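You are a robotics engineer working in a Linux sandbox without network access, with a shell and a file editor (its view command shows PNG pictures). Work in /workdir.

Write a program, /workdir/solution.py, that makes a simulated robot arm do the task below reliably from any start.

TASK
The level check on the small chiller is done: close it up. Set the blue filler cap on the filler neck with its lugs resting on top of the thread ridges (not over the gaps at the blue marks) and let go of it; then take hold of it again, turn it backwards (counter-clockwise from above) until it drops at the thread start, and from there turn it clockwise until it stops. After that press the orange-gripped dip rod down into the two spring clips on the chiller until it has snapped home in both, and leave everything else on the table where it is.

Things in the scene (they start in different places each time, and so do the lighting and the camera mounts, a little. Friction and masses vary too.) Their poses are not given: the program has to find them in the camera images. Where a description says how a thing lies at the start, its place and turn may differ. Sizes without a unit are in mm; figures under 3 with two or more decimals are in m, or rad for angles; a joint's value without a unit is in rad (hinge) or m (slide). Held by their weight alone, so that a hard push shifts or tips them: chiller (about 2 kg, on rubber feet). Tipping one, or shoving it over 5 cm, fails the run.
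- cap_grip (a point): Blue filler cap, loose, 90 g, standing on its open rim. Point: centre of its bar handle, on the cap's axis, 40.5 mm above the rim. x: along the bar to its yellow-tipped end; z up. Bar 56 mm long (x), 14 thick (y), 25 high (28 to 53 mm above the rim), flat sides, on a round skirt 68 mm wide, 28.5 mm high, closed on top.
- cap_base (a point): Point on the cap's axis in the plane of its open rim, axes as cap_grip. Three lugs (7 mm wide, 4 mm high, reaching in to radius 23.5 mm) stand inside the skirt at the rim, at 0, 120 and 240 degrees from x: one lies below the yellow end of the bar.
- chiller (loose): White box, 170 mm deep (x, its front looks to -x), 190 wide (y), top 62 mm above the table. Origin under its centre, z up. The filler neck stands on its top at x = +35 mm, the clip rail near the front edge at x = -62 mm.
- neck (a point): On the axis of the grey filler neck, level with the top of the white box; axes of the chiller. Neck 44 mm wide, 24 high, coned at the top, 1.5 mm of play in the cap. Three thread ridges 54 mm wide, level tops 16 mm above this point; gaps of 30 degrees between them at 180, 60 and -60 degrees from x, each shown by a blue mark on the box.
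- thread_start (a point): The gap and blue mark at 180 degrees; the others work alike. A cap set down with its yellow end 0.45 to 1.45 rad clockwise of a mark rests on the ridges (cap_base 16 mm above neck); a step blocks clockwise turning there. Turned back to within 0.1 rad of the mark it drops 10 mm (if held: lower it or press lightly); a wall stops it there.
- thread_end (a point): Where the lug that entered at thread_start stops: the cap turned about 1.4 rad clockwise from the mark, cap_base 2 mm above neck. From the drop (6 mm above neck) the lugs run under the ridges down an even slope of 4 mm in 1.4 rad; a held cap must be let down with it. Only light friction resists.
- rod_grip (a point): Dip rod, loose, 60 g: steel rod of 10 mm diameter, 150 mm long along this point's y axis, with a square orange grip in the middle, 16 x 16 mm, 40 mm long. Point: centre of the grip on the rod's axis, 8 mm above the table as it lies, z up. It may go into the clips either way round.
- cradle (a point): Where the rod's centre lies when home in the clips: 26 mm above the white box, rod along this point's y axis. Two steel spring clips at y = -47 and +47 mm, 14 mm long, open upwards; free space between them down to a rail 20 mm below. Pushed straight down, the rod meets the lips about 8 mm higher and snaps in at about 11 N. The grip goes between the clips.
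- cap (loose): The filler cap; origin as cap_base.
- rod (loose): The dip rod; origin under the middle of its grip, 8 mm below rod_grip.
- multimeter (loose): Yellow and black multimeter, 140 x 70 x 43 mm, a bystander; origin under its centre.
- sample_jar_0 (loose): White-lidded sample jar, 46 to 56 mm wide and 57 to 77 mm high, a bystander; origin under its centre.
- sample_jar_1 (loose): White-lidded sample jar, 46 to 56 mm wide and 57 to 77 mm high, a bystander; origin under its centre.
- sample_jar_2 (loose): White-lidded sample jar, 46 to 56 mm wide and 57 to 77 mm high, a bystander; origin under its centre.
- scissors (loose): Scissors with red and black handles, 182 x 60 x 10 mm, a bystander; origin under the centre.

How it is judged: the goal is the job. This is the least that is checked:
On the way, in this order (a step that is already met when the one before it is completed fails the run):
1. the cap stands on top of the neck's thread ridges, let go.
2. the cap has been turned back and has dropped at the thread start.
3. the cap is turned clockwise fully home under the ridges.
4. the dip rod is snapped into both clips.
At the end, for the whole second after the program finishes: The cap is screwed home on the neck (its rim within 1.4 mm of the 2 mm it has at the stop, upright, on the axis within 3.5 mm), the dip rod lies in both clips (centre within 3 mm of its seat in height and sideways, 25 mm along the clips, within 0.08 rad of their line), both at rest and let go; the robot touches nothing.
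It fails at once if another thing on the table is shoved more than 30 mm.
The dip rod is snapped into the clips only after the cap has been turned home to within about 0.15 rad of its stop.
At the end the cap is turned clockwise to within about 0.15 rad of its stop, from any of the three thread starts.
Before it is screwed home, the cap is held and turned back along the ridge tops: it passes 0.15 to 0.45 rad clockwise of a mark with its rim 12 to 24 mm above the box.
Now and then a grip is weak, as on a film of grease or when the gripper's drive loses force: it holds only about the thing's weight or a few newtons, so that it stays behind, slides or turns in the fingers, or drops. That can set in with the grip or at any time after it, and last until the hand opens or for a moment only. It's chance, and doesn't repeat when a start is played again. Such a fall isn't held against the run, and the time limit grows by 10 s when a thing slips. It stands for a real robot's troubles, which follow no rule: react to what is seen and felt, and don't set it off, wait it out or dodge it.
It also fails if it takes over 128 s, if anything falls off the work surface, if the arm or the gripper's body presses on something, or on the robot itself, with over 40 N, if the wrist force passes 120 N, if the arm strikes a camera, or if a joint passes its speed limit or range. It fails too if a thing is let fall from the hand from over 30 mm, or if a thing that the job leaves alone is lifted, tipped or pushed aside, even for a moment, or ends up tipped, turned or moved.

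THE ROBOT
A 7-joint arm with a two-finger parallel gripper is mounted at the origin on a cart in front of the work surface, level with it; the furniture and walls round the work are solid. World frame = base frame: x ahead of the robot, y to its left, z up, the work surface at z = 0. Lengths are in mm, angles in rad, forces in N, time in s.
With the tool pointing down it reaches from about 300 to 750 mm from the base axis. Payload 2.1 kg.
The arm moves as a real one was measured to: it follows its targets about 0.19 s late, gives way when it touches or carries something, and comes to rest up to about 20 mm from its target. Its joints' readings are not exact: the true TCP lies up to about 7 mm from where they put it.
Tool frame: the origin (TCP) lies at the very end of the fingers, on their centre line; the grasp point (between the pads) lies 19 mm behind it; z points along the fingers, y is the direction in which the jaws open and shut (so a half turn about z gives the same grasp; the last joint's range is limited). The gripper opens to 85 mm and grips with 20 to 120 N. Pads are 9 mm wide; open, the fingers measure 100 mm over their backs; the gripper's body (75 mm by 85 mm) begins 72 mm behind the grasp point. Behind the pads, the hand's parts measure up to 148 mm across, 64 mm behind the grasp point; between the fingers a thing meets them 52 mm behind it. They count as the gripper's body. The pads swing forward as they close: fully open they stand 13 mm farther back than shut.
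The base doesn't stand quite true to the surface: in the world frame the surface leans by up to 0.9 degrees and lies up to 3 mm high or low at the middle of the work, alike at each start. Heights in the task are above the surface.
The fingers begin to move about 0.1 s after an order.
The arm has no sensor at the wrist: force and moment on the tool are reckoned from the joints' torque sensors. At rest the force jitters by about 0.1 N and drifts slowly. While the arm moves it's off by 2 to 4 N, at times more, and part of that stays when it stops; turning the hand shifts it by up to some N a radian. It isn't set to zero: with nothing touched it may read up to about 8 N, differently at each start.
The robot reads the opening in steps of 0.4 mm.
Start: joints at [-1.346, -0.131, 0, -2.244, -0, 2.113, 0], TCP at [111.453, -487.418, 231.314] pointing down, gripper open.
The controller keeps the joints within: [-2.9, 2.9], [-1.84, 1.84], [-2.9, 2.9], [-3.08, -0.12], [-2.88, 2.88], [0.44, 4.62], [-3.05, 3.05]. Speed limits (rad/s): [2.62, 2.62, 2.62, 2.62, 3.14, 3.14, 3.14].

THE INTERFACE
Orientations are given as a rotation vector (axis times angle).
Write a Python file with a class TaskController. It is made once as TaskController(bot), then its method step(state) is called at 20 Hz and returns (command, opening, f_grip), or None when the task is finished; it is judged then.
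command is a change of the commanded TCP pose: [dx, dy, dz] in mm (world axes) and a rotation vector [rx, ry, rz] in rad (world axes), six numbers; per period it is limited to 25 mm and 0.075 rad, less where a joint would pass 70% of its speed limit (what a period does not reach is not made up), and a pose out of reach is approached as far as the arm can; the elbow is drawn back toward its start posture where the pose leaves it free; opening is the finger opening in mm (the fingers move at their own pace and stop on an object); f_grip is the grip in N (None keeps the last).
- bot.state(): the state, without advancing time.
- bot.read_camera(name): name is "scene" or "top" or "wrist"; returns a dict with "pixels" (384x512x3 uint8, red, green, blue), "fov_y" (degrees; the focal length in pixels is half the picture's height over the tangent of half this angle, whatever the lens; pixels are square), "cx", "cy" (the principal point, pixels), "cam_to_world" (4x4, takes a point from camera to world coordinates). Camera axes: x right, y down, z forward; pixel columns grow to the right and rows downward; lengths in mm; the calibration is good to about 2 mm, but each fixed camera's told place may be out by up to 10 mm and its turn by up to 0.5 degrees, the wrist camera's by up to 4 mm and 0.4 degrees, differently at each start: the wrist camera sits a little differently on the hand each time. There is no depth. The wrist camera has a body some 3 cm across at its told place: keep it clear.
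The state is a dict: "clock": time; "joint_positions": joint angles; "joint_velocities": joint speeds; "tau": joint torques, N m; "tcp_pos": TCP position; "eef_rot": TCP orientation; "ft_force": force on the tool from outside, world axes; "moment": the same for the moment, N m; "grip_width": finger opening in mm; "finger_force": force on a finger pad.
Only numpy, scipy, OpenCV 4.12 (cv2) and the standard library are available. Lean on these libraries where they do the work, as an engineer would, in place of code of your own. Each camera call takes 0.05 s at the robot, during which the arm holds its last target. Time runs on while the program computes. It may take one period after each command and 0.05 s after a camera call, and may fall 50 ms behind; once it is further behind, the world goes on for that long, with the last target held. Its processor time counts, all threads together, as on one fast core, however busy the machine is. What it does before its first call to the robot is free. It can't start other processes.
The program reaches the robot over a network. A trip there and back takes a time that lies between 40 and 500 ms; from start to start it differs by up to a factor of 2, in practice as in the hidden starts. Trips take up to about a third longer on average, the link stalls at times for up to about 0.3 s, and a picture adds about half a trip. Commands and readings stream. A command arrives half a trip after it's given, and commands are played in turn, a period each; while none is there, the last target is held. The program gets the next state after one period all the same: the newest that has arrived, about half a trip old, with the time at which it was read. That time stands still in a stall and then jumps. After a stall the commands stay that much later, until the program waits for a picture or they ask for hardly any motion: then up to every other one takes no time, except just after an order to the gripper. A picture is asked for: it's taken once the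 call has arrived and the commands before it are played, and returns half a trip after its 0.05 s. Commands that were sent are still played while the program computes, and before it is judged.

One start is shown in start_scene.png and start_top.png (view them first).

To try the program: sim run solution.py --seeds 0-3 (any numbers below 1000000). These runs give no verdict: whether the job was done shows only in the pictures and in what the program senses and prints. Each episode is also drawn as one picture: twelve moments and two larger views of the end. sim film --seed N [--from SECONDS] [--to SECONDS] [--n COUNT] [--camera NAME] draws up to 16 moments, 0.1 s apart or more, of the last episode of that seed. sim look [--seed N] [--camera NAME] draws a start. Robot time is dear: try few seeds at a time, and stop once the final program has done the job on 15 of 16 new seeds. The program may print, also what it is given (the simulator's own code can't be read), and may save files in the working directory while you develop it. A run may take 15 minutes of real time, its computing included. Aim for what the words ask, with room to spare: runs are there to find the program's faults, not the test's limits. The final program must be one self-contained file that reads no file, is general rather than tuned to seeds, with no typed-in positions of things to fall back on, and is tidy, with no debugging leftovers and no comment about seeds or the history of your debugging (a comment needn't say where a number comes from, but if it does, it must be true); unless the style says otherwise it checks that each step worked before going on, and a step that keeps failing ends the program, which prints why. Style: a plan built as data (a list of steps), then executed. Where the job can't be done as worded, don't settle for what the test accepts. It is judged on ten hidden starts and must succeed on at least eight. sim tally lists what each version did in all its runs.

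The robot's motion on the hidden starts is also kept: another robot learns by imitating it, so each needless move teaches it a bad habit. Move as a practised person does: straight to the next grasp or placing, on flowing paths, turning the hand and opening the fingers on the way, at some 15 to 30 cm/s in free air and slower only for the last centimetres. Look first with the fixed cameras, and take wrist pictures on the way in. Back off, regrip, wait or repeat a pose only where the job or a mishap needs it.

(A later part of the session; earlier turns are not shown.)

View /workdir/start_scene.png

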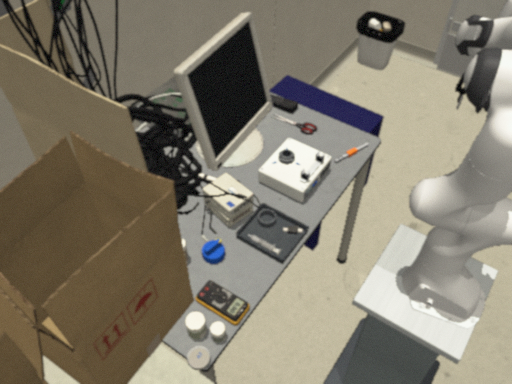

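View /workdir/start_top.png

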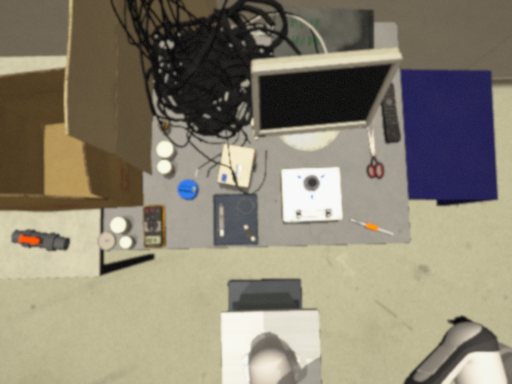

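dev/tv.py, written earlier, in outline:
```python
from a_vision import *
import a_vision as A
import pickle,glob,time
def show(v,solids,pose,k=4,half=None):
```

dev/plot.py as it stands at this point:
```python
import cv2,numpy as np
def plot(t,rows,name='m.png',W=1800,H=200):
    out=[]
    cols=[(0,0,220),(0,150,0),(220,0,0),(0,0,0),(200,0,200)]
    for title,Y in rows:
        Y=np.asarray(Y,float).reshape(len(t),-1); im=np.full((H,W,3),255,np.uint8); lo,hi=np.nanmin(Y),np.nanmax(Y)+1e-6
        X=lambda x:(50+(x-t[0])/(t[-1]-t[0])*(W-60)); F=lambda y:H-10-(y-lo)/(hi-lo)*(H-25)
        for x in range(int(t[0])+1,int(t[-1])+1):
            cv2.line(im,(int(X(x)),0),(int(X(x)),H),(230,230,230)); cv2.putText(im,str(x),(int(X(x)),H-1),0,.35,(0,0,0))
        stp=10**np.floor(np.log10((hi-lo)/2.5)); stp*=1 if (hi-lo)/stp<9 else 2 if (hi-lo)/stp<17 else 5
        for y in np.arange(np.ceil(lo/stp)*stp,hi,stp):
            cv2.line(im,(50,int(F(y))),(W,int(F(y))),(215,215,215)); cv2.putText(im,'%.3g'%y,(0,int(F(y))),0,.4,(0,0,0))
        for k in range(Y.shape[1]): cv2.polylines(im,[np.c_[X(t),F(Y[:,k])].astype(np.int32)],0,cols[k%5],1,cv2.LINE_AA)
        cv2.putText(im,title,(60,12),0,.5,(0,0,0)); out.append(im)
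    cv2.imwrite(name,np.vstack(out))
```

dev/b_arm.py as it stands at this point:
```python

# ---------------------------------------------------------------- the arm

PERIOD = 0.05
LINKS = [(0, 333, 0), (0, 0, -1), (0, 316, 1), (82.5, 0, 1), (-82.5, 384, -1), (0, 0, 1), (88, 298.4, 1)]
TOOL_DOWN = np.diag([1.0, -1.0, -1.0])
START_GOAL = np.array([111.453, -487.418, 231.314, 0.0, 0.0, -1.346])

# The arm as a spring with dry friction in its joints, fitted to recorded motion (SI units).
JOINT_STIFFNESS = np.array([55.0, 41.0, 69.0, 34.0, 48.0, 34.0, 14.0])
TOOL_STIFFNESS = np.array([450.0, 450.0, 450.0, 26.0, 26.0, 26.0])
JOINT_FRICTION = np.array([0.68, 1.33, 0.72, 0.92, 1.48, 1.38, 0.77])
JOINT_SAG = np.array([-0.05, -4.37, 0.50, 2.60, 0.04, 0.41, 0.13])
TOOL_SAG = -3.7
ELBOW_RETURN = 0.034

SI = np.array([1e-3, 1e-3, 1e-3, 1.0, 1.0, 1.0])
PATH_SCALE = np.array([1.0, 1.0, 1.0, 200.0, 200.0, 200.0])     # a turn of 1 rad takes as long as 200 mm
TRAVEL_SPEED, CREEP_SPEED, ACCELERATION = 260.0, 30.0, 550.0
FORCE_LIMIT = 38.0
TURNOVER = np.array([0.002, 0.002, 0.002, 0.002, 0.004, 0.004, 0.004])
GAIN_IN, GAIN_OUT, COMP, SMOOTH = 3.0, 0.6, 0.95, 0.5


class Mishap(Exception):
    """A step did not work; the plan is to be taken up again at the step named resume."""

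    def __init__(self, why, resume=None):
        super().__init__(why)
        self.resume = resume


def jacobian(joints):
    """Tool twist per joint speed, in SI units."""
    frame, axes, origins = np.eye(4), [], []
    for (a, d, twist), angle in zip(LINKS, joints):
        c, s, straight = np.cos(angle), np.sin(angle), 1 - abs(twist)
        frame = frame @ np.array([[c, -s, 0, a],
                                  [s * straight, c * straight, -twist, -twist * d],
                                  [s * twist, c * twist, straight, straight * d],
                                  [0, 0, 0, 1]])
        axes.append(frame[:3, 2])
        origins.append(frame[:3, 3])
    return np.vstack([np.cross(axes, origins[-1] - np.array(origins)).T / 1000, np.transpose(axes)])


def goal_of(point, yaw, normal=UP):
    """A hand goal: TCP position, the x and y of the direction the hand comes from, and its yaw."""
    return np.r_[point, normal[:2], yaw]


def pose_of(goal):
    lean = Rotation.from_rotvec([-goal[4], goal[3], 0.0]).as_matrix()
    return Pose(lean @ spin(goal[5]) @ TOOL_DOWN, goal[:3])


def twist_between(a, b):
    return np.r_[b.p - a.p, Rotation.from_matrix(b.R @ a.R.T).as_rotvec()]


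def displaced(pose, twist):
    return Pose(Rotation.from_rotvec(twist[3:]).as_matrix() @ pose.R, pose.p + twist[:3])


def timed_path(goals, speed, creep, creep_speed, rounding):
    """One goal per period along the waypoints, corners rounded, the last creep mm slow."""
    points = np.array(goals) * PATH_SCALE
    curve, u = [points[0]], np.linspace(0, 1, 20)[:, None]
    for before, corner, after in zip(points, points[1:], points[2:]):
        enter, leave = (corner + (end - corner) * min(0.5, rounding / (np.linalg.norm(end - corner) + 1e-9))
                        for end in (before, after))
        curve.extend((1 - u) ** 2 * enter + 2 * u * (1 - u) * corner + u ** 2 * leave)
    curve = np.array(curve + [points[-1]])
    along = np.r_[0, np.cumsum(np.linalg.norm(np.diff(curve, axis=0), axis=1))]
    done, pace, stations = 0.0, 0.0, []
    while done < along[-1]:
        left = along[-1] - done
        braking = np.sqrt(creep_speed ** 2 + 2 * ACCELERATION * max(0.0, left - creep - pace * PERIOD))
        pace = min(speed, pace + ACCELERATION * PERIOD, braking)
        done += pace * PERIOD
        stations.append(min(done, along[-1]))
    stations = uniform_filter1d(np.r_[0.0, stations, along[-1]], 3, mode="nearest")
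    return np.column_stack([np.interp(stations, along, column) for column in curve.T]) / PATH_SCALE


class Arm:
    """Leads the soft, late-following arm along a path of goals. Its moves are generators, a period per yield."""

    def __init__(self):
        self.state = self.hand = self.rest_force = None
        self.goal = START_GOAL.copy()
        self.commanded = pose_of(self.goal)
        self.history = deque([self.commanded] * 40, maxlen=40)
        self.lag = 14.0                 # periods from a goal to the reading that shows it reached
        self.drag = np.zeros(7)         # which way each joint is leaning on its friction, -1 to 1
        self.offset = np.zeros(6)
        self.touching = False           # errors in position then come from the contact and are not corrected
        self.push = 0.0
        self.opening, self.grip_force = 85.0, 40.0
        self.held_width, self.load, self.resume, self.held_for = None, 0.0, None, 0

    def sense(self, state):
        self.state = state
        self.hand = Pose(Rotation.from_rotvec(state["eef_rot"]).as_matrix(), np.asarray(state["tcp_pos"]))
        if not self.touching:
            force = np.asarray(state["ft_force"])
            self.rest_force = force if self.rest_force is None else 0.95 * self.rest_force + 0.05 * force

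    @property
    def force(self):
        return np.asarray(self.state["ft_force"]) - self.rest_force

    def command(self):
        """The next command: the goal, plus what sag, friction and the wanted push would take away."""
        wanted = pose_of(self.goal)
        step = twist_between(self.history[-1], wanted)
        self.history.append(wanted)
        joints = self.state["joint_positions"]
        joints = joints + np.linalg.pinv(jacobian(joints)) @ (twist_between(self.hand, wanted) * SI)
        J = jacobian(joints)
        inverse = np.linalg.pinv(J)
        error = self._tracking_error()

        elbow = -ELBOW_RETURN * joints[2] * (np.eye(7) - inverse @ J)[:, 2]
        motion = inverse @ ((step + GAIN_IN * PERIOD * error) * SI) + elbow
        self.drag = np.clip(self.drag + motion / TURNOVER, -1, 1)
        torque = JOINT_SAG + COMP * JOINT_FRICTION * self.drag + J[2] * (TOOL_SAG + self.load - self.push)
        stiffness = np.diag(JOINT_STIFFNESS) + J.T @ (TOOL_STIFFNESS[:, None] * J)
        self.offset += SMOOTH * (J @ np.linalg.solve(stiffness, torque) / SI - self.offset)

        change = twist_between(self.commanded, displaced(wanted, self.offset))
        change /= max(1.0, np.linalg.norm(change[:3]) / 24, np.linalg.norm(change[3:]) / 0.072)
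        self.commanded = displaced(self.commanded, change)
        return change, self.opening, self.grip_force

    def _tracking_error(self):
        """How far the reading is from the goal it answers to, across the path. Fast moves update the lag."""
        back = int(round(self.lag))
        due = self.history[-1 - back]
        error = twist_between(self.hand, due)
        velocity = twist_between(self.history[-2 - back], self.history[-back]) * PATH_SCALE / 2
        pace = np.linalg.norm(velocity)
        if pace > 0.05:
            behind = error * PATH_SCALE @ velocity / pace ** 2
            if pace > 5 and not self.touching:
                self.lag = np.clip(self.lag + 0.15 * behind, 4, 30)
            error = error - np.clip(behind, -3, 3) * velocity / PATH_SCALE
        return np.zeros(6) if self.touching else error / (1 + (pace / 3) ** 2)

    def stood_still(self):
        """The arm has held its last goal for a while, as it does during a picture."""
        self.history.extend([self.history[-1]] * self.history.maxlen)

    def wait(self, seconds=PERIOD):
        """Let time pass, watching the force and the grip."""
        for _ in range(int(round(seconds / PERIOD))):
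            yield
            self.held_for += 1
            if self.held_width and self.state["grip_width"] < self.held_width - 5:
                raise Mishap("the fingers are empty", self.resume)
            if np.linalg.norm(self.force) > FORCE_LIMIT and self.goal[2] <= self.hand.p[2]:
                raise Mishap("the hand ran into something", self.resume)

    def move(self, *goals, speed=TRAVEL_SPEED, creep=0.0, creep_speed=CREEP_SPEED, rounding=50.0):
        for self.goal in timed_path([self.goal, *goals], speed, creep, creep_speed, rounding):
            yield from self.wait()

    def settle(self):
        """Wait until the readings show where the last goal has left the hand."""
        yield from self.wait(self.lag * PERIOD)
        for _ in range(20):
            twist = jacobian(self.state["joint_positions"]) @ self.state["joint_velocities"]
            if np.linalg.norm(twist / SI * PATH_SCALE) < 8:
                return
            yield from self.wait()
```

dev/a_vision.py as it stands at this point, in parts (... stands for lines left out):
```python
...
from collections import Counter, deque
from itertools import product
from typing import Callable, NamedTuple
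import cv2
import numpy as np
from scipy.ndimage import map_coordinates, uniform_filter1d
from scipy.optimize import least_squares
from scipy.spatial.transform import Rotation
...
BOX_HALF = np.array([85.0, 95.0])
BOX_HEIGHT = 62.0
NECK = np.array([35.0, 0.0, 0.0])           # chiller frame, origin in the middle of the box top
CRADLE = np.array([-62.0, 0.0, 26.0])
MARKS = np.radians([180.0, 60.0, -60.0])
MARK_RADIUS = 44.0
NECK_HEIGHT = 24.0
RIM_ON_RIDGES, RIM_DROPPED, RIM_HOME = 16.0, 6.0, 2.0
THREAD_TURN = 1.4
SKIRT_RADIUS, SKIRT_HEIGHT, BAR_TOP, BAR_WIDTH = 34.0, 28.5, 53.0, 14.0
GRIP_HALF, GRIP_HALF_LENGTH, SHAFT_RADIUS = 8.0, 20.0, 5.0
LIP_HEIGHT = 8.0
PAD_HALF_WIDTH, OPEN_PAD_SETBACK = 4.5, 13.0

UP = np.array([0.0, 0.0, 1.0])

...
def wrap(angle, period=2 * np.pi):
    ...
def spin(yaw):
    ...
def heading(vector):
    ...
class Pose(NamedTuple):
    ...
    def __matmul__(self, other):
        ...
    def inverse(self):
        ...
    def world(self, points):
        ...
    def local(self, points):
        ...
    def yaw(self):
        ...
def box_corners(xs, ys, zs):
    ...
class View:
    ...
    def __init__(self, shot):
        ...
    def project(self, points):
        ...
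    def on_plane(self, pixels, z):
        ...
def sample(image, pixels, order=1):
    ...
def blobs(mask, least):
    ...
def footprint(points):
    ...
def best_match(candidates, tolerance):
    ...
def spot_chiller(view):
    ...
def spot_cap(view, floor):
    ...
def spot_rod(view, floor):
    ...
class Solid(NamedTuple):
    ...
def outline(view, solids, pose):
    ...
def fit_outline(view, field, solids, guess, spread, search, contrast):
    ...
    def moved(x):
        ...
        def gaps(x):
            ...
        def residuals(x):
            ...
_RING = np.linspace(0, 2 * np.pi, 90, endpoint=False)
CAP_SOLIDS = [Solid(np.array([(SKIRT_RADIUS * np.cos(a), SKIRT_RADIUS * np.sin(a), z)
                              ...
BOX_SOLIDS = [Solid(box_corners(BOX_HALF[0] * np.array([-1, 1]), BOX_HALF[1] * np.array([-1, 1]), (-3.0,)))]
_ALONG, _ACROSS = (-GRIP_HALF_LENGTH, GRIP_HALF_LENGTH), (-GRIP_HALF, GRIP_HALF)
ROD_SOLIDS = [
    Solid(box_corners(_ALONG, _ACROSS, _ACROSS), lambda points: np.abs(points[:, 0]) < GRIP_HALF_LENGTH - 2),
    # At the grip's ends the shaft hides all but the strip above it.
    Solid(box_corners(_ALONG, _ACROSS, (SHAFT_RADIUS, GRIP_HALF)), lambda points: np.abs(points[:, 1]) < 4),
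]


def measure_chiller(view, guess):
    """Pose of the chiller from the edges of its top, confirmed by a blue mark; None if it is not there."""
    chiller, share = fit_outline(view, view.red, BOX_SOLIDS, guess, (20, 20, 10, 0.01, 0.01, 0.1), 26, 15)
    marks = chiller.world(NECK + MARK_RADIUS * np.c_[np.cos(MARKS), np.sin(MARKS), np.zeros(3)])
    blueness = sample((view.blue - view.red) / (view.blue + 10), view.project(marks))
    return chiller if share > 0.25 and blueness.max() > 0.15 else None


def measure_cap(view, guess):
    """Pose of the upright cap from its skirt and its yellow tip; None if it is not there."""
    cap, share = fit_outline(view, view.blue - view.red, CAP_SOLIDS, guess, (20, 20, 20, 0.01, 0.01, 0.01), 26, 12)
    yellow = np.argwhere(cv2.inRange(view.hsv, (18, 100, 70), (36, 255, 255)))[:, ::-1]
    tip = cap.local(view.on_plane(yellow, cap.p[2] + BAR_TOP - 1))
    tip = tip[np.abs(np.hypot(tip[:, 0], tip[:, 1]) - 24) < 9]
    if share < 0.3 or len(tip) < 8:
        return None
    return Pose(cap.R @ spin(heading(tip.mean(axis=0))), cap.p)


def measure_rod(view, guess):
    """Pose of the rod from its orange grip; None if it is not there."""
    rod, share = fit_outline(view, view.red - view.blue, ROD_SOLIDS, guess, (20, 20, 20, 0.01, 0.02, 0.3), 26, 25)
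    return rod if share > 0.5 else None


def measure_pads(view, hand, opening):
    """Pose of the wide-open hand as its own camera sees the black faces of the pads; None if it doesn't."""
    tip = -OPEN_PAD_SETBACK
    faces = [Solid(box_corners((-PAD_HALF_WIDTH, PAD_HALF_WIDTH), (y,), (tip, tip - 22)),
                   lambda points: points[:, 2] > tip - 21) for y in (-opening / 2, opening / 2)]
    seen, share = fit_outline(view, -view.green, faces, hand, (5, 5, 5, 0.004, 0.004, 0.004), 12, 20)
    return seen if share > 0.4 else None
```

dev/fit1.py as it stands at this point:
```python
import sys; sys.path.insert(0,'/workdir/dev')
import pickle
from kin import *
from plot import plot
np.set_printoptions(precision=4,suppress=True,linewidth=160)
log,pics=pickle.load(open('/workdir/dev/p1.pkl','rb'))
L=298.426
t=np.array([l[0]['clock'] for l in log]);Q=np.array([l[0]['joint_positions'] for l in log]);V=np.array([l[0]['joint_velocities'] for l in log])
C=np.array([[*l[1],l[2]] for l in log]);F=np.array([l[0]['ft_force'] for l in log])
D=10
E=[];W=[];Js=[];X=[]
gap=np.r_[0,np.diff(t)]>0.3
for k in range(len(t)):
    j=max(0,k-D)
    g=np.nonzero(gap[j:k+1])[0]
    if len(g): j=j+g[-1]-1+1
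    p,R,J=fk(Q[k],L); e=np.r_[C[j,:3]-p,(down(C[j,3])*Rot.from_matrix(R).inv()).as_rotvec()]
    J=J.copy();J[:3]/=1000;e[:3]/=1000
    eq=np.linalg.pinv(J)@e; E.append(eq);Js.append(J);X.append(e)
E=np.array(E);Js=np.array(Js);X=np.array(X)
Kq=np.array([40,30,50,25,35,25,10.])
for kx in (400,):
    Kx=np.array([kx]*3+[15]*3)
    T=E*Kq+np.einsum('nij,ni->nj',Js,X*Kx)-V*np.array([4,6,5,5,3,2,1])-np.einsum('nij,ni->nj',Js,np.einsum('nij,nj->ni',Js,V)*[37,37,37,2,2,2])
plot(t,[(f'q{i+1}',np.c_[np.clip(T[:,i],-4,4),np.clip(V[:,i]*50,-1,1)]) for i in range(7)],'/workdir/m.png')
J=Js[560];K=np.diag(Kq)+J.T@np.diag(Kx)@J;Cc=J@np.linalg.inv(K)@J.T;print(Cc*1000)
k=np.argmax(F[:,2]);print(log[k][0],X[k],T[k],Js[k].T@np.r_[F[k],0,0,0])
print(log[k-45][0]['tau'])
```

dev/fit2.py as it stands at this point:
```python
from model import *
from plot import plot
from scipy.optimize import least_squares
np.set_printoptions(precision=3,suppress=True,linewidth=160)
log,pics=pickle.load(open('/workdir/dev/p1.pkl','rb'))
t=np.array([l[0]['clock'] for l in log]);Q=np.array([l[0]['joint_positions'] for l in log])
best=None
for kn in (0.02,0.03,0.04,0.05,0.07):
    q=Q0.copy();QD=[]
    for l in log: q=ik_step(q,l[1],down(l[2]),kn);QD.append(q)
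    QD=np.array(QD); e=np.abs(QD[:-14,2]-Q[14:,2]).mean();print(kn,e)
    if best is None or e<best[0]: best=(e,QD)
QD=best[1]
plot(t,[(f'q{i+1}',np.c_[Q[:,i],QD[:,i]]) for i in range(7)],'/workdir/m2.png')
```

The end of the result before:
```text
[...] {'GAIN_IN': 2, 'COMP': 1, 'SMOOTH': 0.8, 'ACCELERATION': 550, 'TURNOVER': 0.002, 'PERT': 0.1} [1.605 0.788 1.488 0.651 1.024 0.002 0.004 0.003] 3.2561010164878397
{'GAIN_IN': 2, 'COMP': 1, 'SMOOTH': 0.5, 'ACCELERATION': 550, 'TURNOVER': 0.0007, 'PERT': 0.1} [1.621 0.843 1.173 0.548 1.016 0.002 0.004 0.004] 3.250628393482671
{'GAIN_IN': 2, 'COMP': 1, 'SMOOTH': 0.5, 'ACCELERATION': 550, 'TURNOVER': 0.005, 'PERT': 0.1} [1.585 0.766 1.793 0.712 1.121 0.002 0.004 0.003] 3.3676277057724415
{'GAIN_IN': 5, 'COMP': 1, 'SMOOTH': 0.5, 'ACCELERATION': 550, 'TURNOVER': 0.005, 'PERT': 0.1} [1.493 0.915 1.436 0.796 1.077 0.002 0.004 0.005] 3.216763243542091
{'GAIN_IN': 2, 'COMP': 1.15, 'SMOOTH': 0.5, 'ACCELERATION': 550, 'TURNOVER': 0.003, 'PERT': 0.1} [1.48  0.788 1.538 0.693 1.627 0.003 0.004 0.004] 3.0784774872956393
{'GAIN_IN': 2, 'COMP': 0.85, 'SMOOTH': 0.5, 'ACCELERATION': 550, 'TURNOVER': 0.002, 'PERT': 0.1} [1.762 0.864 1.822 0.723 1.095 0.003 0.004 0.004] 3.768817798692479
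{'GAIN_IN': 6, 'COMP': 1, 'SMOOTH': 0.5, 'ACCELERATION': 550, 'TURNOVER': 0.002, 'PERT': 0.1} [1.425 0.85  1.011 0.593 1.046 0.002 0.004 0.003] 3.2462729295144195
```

```bash
cd /workdir/dev; python3 - <<'E'
s=open('b_arm.py').read()
s=s.replace('''TRAVEL_SPEED, CREEP_SPEED, ACCELERATION = 260.0, 30.0, 550.0
FORCE_LIMIT = 38.0
TURNOVER = np.array([0.002, 0.002, 0.002, 0.002, 0.004, 0.004, 0.004])
GAIN_IN, GAIN_OUT, COMP, SMOOTH = 3.0, 0.6, 0.95, 0.5
''','''TRAVEL_SPEED, CREEP_SPEED = 260.0, 30.0
ACCELERATION, BRAKING, EASING_TIME = 600.0, 380.0, 0.25
TURNOVER = 0.0015       # joint travel over which the friction allowance builds up
CORRECTION_RATE = 4.0   # per second
FORCE_LIMIT = 38.0
''')
s=s.replace("GAIN_IN","CORRECTION_RATE").replace("COMP * ","").replace("SMOOTH *","0.6 *")
s=s.replace('''        left = along[-1] - done
        braking = np.sqrt(creep_speed ** 2 + 2 * ACCELERATION * max(0.0, left - creep - pace * PERIOD))
''','''        room = max(0.0, along[-1] - done - creep)
        braking = creep_speed + min(np.sqrt(2 * BRAKING * room), room / EASING_TIME)
''')
s=s.replace("self.held_width, self.load, self.resume, self.held_for = None, 0.0, None, 0","self.held = None").replace("TOOL_SAG + self.load - self.push","TOOL_SAG + (self.held.weight if self.held else 0.0) - self.push")
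s=s.replace('''            self.held_for += 1
            if self.held_width and self.state["grip_width"] < self.held_width - 5:
                raise Mishap("the fingers are empty", self.resume)
            if np.linalg.norm(self.force) > FORCE_LIMIT and self.goal[2] <= self.hand.p[2]:
                raise Mishap("the hand ran into something", self.resume)
''','''            if self.held and self.state["grip_width"] < self.held.width - 5:
                raise Mishap(f"the {self.held.name} is not in the fingers", f"find {self.held.name}")
            if np.linalg.norm(self.force) > FORCE_LIMIT and self.goal[2] <= self.hand.p[2]:
                raise Mishap("the hand ran into something")
''')
s=s.replace('''class Mishap(''','''class Part(NamedTuple):
    """A thing the arm picks up."""
    name: str
    width: float
    weight: float
    opening: float      # of the fingers, round it
    grip_force: float


class Mishap(''')
s+='''    def grip(self, part):
        self.opening, self.grip_force = 0.0, part.grip_force
        yield from self.wait(0.45)
        self.held = part

    def ease_off(self, rise=0.0):
        """Take the load off a contact: the place where the hand has come to rest becomes the goal."""
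        self.goal = np.r_[self.hand.p + rise * UP, self.goal[3:5], self.goal[5] + wrap(self.hand.yaw - self.goal[5])]
        self.history.append(pose_of(self.goal))
        self.drag, self.push = np.zeros(7), 0.0
        yield from self.wait(0.15)

    def release(self, part):
        self.held, self.opening = None, part.opening
        yield from self.wait(0.3)

'''
open('b_arm.py','w').write(s)
E
cat > c_job.py <<'E'

# ---------------------------------------------------------------- the job

CAP = Part("cap", BAR_WIDTH, 0.9, 36.0, 50.0)
ROD = Part("rod", 2 * GRIP_HALF, 0.6, 34.0, 80.0)

CAP_GRIP_HEIGHT = 34.0      # fingertips above the rim
ROD_GRIP_DEPTH = 5.5        # fingertips below the rod's axis
CLEAR_HEIGHT = 122.0        # what is this high passes over the clips, the neck and the cap on it
SET_DOWN_ANGLE = 0.8        # clockwise of a mark
SNAP_PUSH = 19.0
TIME_LIMIT = 120.0


def nearest_yaw(yaw, period, near, point, freedom):
    """Of the yaws that do the same job, the closest to near that keeps the wrist camera on the robot's side."""
    options = heading(point) + wrap(yaw - heading(point), period) + period * np.arange(-1, 2)
    options = options[np.abs(options - heading(point)) <= freedom]
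    return options[np.argmin(np.abs(options - near))]


class Seat(NamedTuple):
    """How the cap sits relative to the neck."""
    off_axis: float
    height: float
    angle: float        # clockwise of the last mark

    @property
    def on_ridges(self):
        return self.off_axis < 5 and abs(self.height - RIM_ON_RIDGES) < 4.5

    @property
    def in_thread(self):
        return self.off_axis < 5 and self.height <= RIM_ON_RIDGES - 4.5


class Job:
    """What is known of the scene, and the steps that change it."""

    def __init__(self, bot, arm):
        self.bot, self.arm = bot, arm
        self.chiller = self.cap = self.rod = None
        self.in_hand = None             # pose of the held part in the tool frame
        self.told_mount = self.true_mount = None

    # ---- looking

    def look(self):
        """A wrist picture, its camera pose corrected, and the pose of the hand when it was taken."""
        view = View(self.bot.read_camera("wrist"))
        self.arm.stood_still()
        hand = view.camera @ self.told_mount.inverse()
        view.camera = hand @ self.true_mount
        return view, hand

    def see_chiller(self, view):
        chiller = measure_chiller(view, self.chiller)
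        if chiller is None:
            raise Mishap("the wrist camera does not show the chiller")
        self.chiller = chiller

    def survey(self):
        view = View(self.bot.read_camera("top"))
        self.chiller, self.cap, self.rod = spot_chiller(view), spot_cap(view, 0.0), spot_rod(view, 0.0)
        for name in ("chiller", "cap", "rod"):
            if getattr(self, name) is None:
                raise Mishap(f"the top camera does not show the {name}")
        yield from ()

    def calibrate_wrist_camera(self):
        view = View(self.bot.read_camera("wrist"))
        hand = measure_pads(view, self.arm.hand, self.arm.state["grip_width"])
        if hand is None:
            raise Mishap("the wrist camera does not show the pads")
        self.told_mount, self.true_mount = self.arm.hand.inverse() @ view.camera, hand.inverse() @ view.camera
        yield from ()

    # ---- moving about

    def travel(self, goal, hanging=0.0):
        """Up until clear, then over to the goal; hanging is how far the load reaches below the fingertips."""
        arm, way = self.arm, []
        arm.touching, arm.push = False, 0.0
        start, clear = arm.goal, CLEAR_HEIGHT + hanging
        if start[2] < clear - 5:
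            way.append(np.r_[start[:2], max(clear, goal[2]), start[3:]])
        middle = ((way[-1] if way else start) + goal) / 2
        radius = np.hypot(*middle[:2])
        if radius < 340:                # swing round the base
            way.append(np.r_[middle[:2] * 420 / radius, middle[2:]])
        yield from arm.move(*way, goal, rounding=55.0 if start[2] < clear - 5 else 300.0)

    def descend(self, goal, creep):
        """Line up over the goal while sinking, and come down on it straight."""
        above = goal.copy()
        above[2] = max(goal[2] + creep + 12, (goal[2] + self.arm.goal[2]) / 2)
        way = [above] if above[2] < self.arm.goal[2] else []
        yield from self.arm.move(*way, goal, creep=creep, rounding=20.0)

    def on_neck(self, height, yaw):
        """The goal that puts the held cap's rim at this height on the neck's axis."""
        goal = goal_of(self.chiller.world(NECK + height * UP), yaw, self.chiller.R[:, 2])
        goal[:3] -= pose_of(goal).R @ self.in_hand.p
        return goal

    def in_cradle(self, height, yaw):
        """The goal that puts the held rod at this height over its seat."""
        goal = goal_of(self.chiller.world(CRADLE + height * UP), yaw, self.chiller.R[:, 2])
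        goal[:3] -= pose_of(goal).R @ self.in_hand.p
        return goal

    def seat(self, cap):
        rim = self.chiller.local(cap.p) - NECK
        angle = (self.chiller.yaw + MARKS[0] - cap.yaw + 0.3) % (2 * np.pi / 3) - 0.3
        return Seat(np.hypot(*rim[:2]), rim[2], angle)

    def held_pose(self):
        return self.arm.hand @ self.in_hand

    # ---- the cap

    def reach_cap(self):
        arm = self.arm
        arm.opening = 85.0
        yaw = nearest_yaw(self.cap.yaw, np.pi, arm.goal[5], self.cap.p, 1.7)
        yield from self.travel(goal_of(self.cap.p + 135 * UP, yaw))
        cap = measure_cap(self.look()[0], self.cap)
        if cap is None:
            raise Mishap("the wrist camera does not show the cap", "find cap")
        self.cap = cap

    def take_cap(self):
        arm = self.arm
        arm.opening = CAP.opening
        goal = goal_of(self.cap.world(CAP_GRIP_HEIGHT * UP), arm.goal[5] + wrap(self.cap.yaw - arm.goal[5], np.pi))
        yield from self.descend(goal, creep=8)
        yield from arm.wait(0.1)
        self.in_hand = pose_of(goal).inverse() @ self.cap
        yield from arm.grip(CAP)

    def carry_cap(self):
        arm = self.arm
        yaw = nearest_yaw(self.set_down_yaw(), 2 * np.pi / 3, arm.goal[5], self.chiller.p, 1.25)
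        yield from self.travel(self.on_neck(CLEAR_HEIGHT - BOX_HEIGHT, yaw), hanging=CAP_GRIP_HEIGHT)
        view, hand = self.look()
        self.see_chiller(view)
        cap = measure_cap(view, hand @ self.in_hand)
        if cap is None:
            raise Mishap("the cap does not hang upright in the fingers", "find cap")
        self.in_hand = hand.inverse() @ cap

    def set_down_yaw(self):
        yellow_end = 0.0 if self.in_hand.R[0, 0] > 0 else np.pi
        return self.chiller.yaw + MARKS[0] - SET_DOWN_ANGLE - yellow_end

    def set_cap_on_ridges(self):
        arm = self.arm
        yaw = arm.goal[5] + wrap(self.set_down_yaw() - arm.goal[5], 2 * np.pi / 3)
        yield from self.descend(self.on_neck(RIM_ON_RIDGES - 2, yaw), creep=14)
        arm.touching, arm.push = True, 2.0
        yield from arm.settle()
        if self.seat(self.held_pose()).height > RIM_ON_RIDGES + 4:
            yield from self.wiggle(2.5, 5.0)
        if self.seat(self.held_pose()).height > RIM_ON_RIDGES + 4:
            raise Mishap("the cap is caught on top of the neck", "carry cap")

    def wiggle(self, radius, push):
        """Work a caught part loose with one small circle under a light push."""
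        arm, centre = self.arm, self.arm.goal
        arm.push = push
        ring = [centre + radius * np.r_[np.cos(a), np.sin(a), 0, 0, 0, 0] for a in np.linspace(0, 2 * np.pi, 9)]
        yield from arm.move(*ring, centre, speed=20.0)
        yield from arm.settle()

    def let_go_of_cap(self):
        """Open the fingers and see how the cap sits."""
        guess = self.held_pose()
        yield from self.arm.ease_off()
        yield from self.arm.release(CAP)
        view, _ = self.look()
        self.see_chiller(view)
        self.cap = measure_cap(view, guess)
        if self.cap is None:
            self.cap = guess
            raise Mishap("the cap does not stand upright on the neck", "find cap")
        return self.seat(self.cap)

    def leave_cap_on_ridges(self):
        seat = yield from self.let_go_of_cap()
        if not (seat.on_ridges and 0.45 < seat.angle < 1.45):
            raise Mishap("the cap does not rest on the ridges", "reach cap")

    def retake_cap(self):
        arm = self.arm
        yaw = arm.goal[5] + wrap(self.cap.yaw - arm.goal[5], np.pi)
        goal = goal_of(self.cap.world(CAP_GRIP_HEIGHT * UP), yaw, self.chiller.R[:, 2])
        yield from arm.move(goal)
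        self.in_hand = pose_of(goal).inverse() @ self.cap
        yield from arm.grip(CAP)

    def turned(self, start, turn, sink):
        """The goal start, turned counter-clockwise about the neck's axis and lowered along it."""
        return start + np.r_[-sink * self.chiller.R[:, 2], 0.0, 0.0, turn]

    def turn_cap_back(self):
        arm, start, seat = self.arm, self.arm.goal, self.seat(self.cap)
        if seat.in_thread:
            return
        drop = RIM_ON_RIDGES - RIM_DROPPED
        arm.push = 2.0
        yield from arm.move(self.turned(start, seat.angle - 0.05, 0.5), self.turned(start, seat.angle + 0.04, drop + 2),
                            speed=180.0, creep=28, rounding=8.0)
        yield from arm.settle()
        if start[2] - arm.hand.p[2] < drop - 3:
            yield from self.wiggle(1.5, 5.0)
        if start[2] - arm.hand.p[2] < drop - 3:
            seat = yield from self.let_go_of_cap()
            raise Mishap("the cap has not dropped", "retake cap" if seat.on_ridges or seat.in_thread else "reach cap")
        self.cap = self.held_pose()

    def turn_cap_home(self):
        arm = self.arm
        start = np.r_[arm.goal[:2], arm.hand.p[2], arm.goal[3:]]
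        angle = self.seat(pose_of(start) @ self.in_hand).angle
        left = max(0.0, THREAD_TURN - angle)
        arm.goal, arm.push = start, 2.0
        yield from arm.move(self.turned(start, -left - 0.05, left * (RIM_DROPPED - RIM_HOME) / THREAD_TURN),
                            speed=180.0, creep=25, creep_speed=50.0)
        yield from arm.settle()

    def leave_cap_home(self):
        seat = yield from self.let_go_of_cap()
        if not (seat.in_thread and seat.angle > THREAD_TURN - 0.08):
            raise Mishap("the cap is not home", "retake cap" if seat.on_ridges or seat.in_thread else "reach cap")

    # ---- the rod

    def reach_rod(self):
        arm = self.arm
        arm.opening = ROD.opening
        yaw = nearest_yaw(self.rod.yaw, np.pi, arm.goal[5], self.rod.p, 1.7)
        yield from self.travel(goal_of(self.rod.p + (CLEAR_HEIGHT + 5) * UP, yaw))
        rod = measure_rod(self.look()[0], self.rod)
        if rod is None:
            raise Mishap("the wrist camera does not show the rod", "find rod")
        self.rod = rod

    def take_rod(self):
        arm = self.arm
        yaw = arm.goal[5] + wrap(self.rod.yaw - arm.goal[5], np.pi)
        goal = goal_of(self.rod.p - (GRIP_HALF + 5) * UP, yaw)
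        yield from self.descend(goal, creep=15)
        arm.touching = True
        yield from arm.settle()
        yield from arm.ease_off()
        yield from arm.move(arm.goal + np.r_[0, 0, GRIP_HALF - ROD_GRIP_DEPTH, 0, 0, 0])
        self.in_hand = Pose(TOOL_DOWN, np.array([0.0, 0.0, -ROD_GRIP_DEPTH]))
        yield from arm.grip(ROD)

    def carry_rod(self):
        arm = self.arm
        yaw = nearest_yaw(self.chiller.yaw + np.pi / 2, np.pi, arm.goal[5], self.chiller.p, 2.2)
        yield from self.travel(self.in_cradle(CLEAR_HEIGHT + 12 - BOX_HEIGHT - CRADLE[2], yaw), hanging=5.0)
        view, hand = self.look()
        self.see_chiller(view)
        rod = measure_rod(view, hand @ self.in_hand)
        print("DBG rod in hand", None if rod is None else (hand.inverse() @ rod).p)

    def press_rod_home(self):
        arm = self.arm
        yaw = arm.goal[5] + wrap(self.chiller.yaw + np.pi / 2 - arm.goal[5], np.pi)
        yield from self.descend(self.in_cradle(0.0, yaw), creep=18)
        arm.touching = True
        for arm.push in np.linspace(0, SNAP_PUSH, 14):
            yield from arm.wait()
        yield from arm.settle()
        print("DBG pressed", self.chiller.local(self.held_pose().p) - CRADLE, arm.force)

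    def leave_rod_home(self):
        arm = self.arm
        guess = self.held_pose()
        yield from arm.ease_off()
        yield from arm.release(ROD)
        view, _ = self.look()
        self.see_chiller(view)
        rod = measure_rod(view, guess)
        print("DBG rod left", None if rod is None else self.chiller.local(rod.p) - CRADLE)

    def withdraw(self):
        self.arm.touching = False
        yield from self.arm.move(self.arm.goal + np.r_[0, 0, 70.0, 0, 0, 0])


PLAN = [
    ("survey", Job.survey),
    ("calibrate", Job.calibrate_wrist_camera),
    ("reach cap", Job.reach_cap),
    ("take cap", Job.take_cap),
    ("carry cap", Job.carry_cap),
    ("set cap", Job.set_cap_on_ridges),
    ("leave cap on ridges", Job.leave_cap_on_ridges),
    ("retake cap", Job.retake_cap),
    ("turn back", Job.turn_cap_back),
    ("turn home", Job.turn_cap_home),
    ("leave cap home", Job.leave_cap_home),
    ("reach rod", Job.reach_rod),
    ("take rod", Job.take_rod),
    ("carry rod", Job.carry_rod),
    ("press rod", Job.press_rod_home),
    ("leave rod", Job.leave_rod_home),
    ("withdraw", Job.withdraw),
]


class TaskController:
    def __init__(self, bot):
        self.arm = Arm()
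        self.job = Job(bot, self.arm)
        self.run = self.execute()

    def execute(self):
        for self.now, action in PLAN:
            try:
                yield from action(self.job)
            except Mishap as m:
                print(self.now, m)
                return

    def step(self, state):
        self.arm.sense(state)
        try:
            next(self.run)
        except StopIteration:
            return None
        return self.arm.command()
E
cat > d_log.py <<'E'


import pickle, time as _time
np.set_printoptions(precision=3, suppress=True, linewidth=150)
_Base = TaskController
class _Bot:
    def __init__(s, bot, c): s.bot, s.c = bot, c
    def state(s): return s.bot.state()
    def read_camera(s, n):
        d = s.bot.read_camera(n); s.c.pics.append(dict(name=n, shot=d, k=len(s.c.log), step=s.c.now)); return d
def _wrap(name):
    f = globals()[name]
    def g(view, guess, *a):
        r = f(view, guess, *a); _C.pics[-1].setdefault('m', []).append((name, tuple(view.camera), tuple(guess), None if r is None else tuple(r))); return r
    globals()[name] = g
for _n in ('measure_cap', 'measure_rod', 'measure_chiller', 'measure_pads'): _wrap(_n)
_seat = Job.seat
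def _s(self, cap):
    r = _seat(self, cap); print('   seat', _C.now, np.array(r)); return r
Job.seat = _s
class TaskController(_Base):
    def __init__(s, bot):
        global _C; _C = s
        s.log, s.pics, s.now, s.last = [], [], None, None
        super().__init__(_Bot(bot, s))
    def step(s, st):
        try: r = super().step(st)
        except Exception:
            import traceback; print(traceback.format_exc()); r = None
        a = s.arm
        s.log.append(dict(st=st, goal=a.goal.copy(), cmd=tuple(a.commanded), step=s.now, push=a.push, lag=a.lag, op=a.opening))
        if r is None:
            fn = '/workdir/dev/runs/%d.pkl' % (_time.time() * 10 % 1e8); print('log', fn, 'lag', round(a.lag, 1))
            pickle.dump((s.log, s.pics), open(fn, 'wb'))
        return r
E
mkdir -p runs; cat > mk.sh <<'E'
cd /workdir/dev; cat a_vision.py b_arm.py c_job.py > ../solution.py; cat ../solution.py d_log.py > try.py
E
sed -i 's/^SKIRT_RADIUS, SKIRT_HEIGHT, BAR_TOP, BAR_WIDTH = 34.0/SKIRT_RADIUS, SKIRT_HEIGHT, BAR_TOP, BAR_WIDTH = 33.4/; s/0.01, 0.01, 0.1), 26/0.02, 0.02, 0.1), 40/; s/0.01), 26, 12/0.01), 40, 12/; s/0.3), 26, 25/0.3), 40, 25/' a_vision.py
cat > pl.py <<'E'
import sys,glob,pickle,os
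from tv import *
from plot import plot
f=sorted(glob.glob('/workdir/dev/runs/*.pkl'),key=os.path.getmtime)[-1] if len(sys.argv)<2 or sys.argv[1]=='-' else '/workdir/dev/runs/%s.pkl'%sys.argv[1]
log,pics=pickle.load(open(f,'rb'))
t=np.array([l['st']['clock'] for l in log]);S=lambda k:np.array([l['st'][k] for l in log])
G=np.array([l['goal'] for l in log]);P=S('tcp_pos');R=Rotation.from_rotvec(S('eef_rot')).as_matrix();yaw=np.unwrap(np.arctan2(R[:,1,0],R[:,0,0]))
ks=np.array([p['k'] for p in pics]);idx=np.array([max(k-int(round(l['lag'])),ks[ks<k].max(initial=1)-1,0) for k,l in enumerate(log)])
E=P-G[idx,:3];last=None
for l in log:
    if l['step']!=last: last=l['step'];print('%.1f %s'%(l['st']['clock'],last),end=' | ')
a,b=(float(sys.argv[2]),float(sys.argv[3])) if len(sys.argv)>3 else (0,999);m=(t>=a)&(t<=b)
plot(t[m],[(n,np.array(y)[m]) for n,y in [('z',np.c_[P[:,2],G[idx,2]]),('err',np.clip(E,-8,8)),('yaw',np.c_[yaw,G[idx,5]]),('roterr',np.clip(np.c_[-R[:,:2,2]-G[idx,3:5],yaw-G[idx,5]],-.06,.06)),('F',S('ft_force')),('M',S('moment')),('w,ff',np.c_[np.minimum(S('grip_width'),40),S('finger_force')/2])]],'/workdir/m.png')
T=[]
for p in pics:
    v=View(p['shot']);im=v.rgb[...,::-1].copy()
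    for n,cam,g,r in p.get('m',[]):
        if r is None or 'pads' in n: continue
        v.camera=Pose(*cam);r=Pose(*r)
        for u in v.project(r.world(outline(v,dict(measure_cap=CAP_SOLIDS,measure_rod=ROD_SOLIDS,measure_chiller=BOX_SOLIDS)[n],r)[0])): cv2.circle(im,tuple(u.round().astype(int)),0,(0,255,0),-1)
        print('\n',p['step'],n,desc(r),end='')
    cv2.putText(im,p['step'],(5,375),0,.6,(0,255,255))
    if p['step']!='calibrate':T.append(im)
T+=[T[0]*0]*(-len(T)%4)
cv2.imwrite('/workdir/m2.png',np.vstack([np.hstack(T[i:i+4]) for i in range(0,len(T),4)]))
E
sh mk.sh; cd ..; sim run dev/try.py --seeds 1; cd dev; python3 pl.py
```

View /workdir/m.png

View /workdir/m2.png

```text
seed 1: ran (14.94 s)
  peaks (forces smoothed over 0.04 s; joint_speed as a share of its limit): {'wrist_N': 10.13, 'joint_speed': 0.27}
  printed:
       seat set cap [ 0.549 12.515  0.98 ]
       seat set cap [ 0.549 12.515  0.98 ]
       seat leave cap on ridges [ 1.364 10.367  0.787]
    leave cap on ridges the cap does not rest on the ridges
    log /workdir/dev/runs/92150415.pkl lag 17.0
seed 1 drawn, picture: /workdir/pics/film_4_1.png
1 run
0.0 reach cap | 3.5 take cap | 6.3 carry cap | 9.1 set cap | 12.0 leave cap on ridges | 
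 reach cap measure_cap [ 447.231 -330.763   -6.111    0.001    0.002   -1.415]
 carry cap measure_chiller [ 508.413 -128.947   62.108    0.004    0.018    0.306]
 carry cap measure_cap [ 525.036 -103.902  116.395   -0.005    0.003    0.313]
 leave cap on ridges measure_chiller [ 507.46  -128.09    61.958    0.002    0.017    0.307]
 leave cap on ridges measure_cap [ 542.186 -117.126   72.082   -0.005    0.012    0.567]
```

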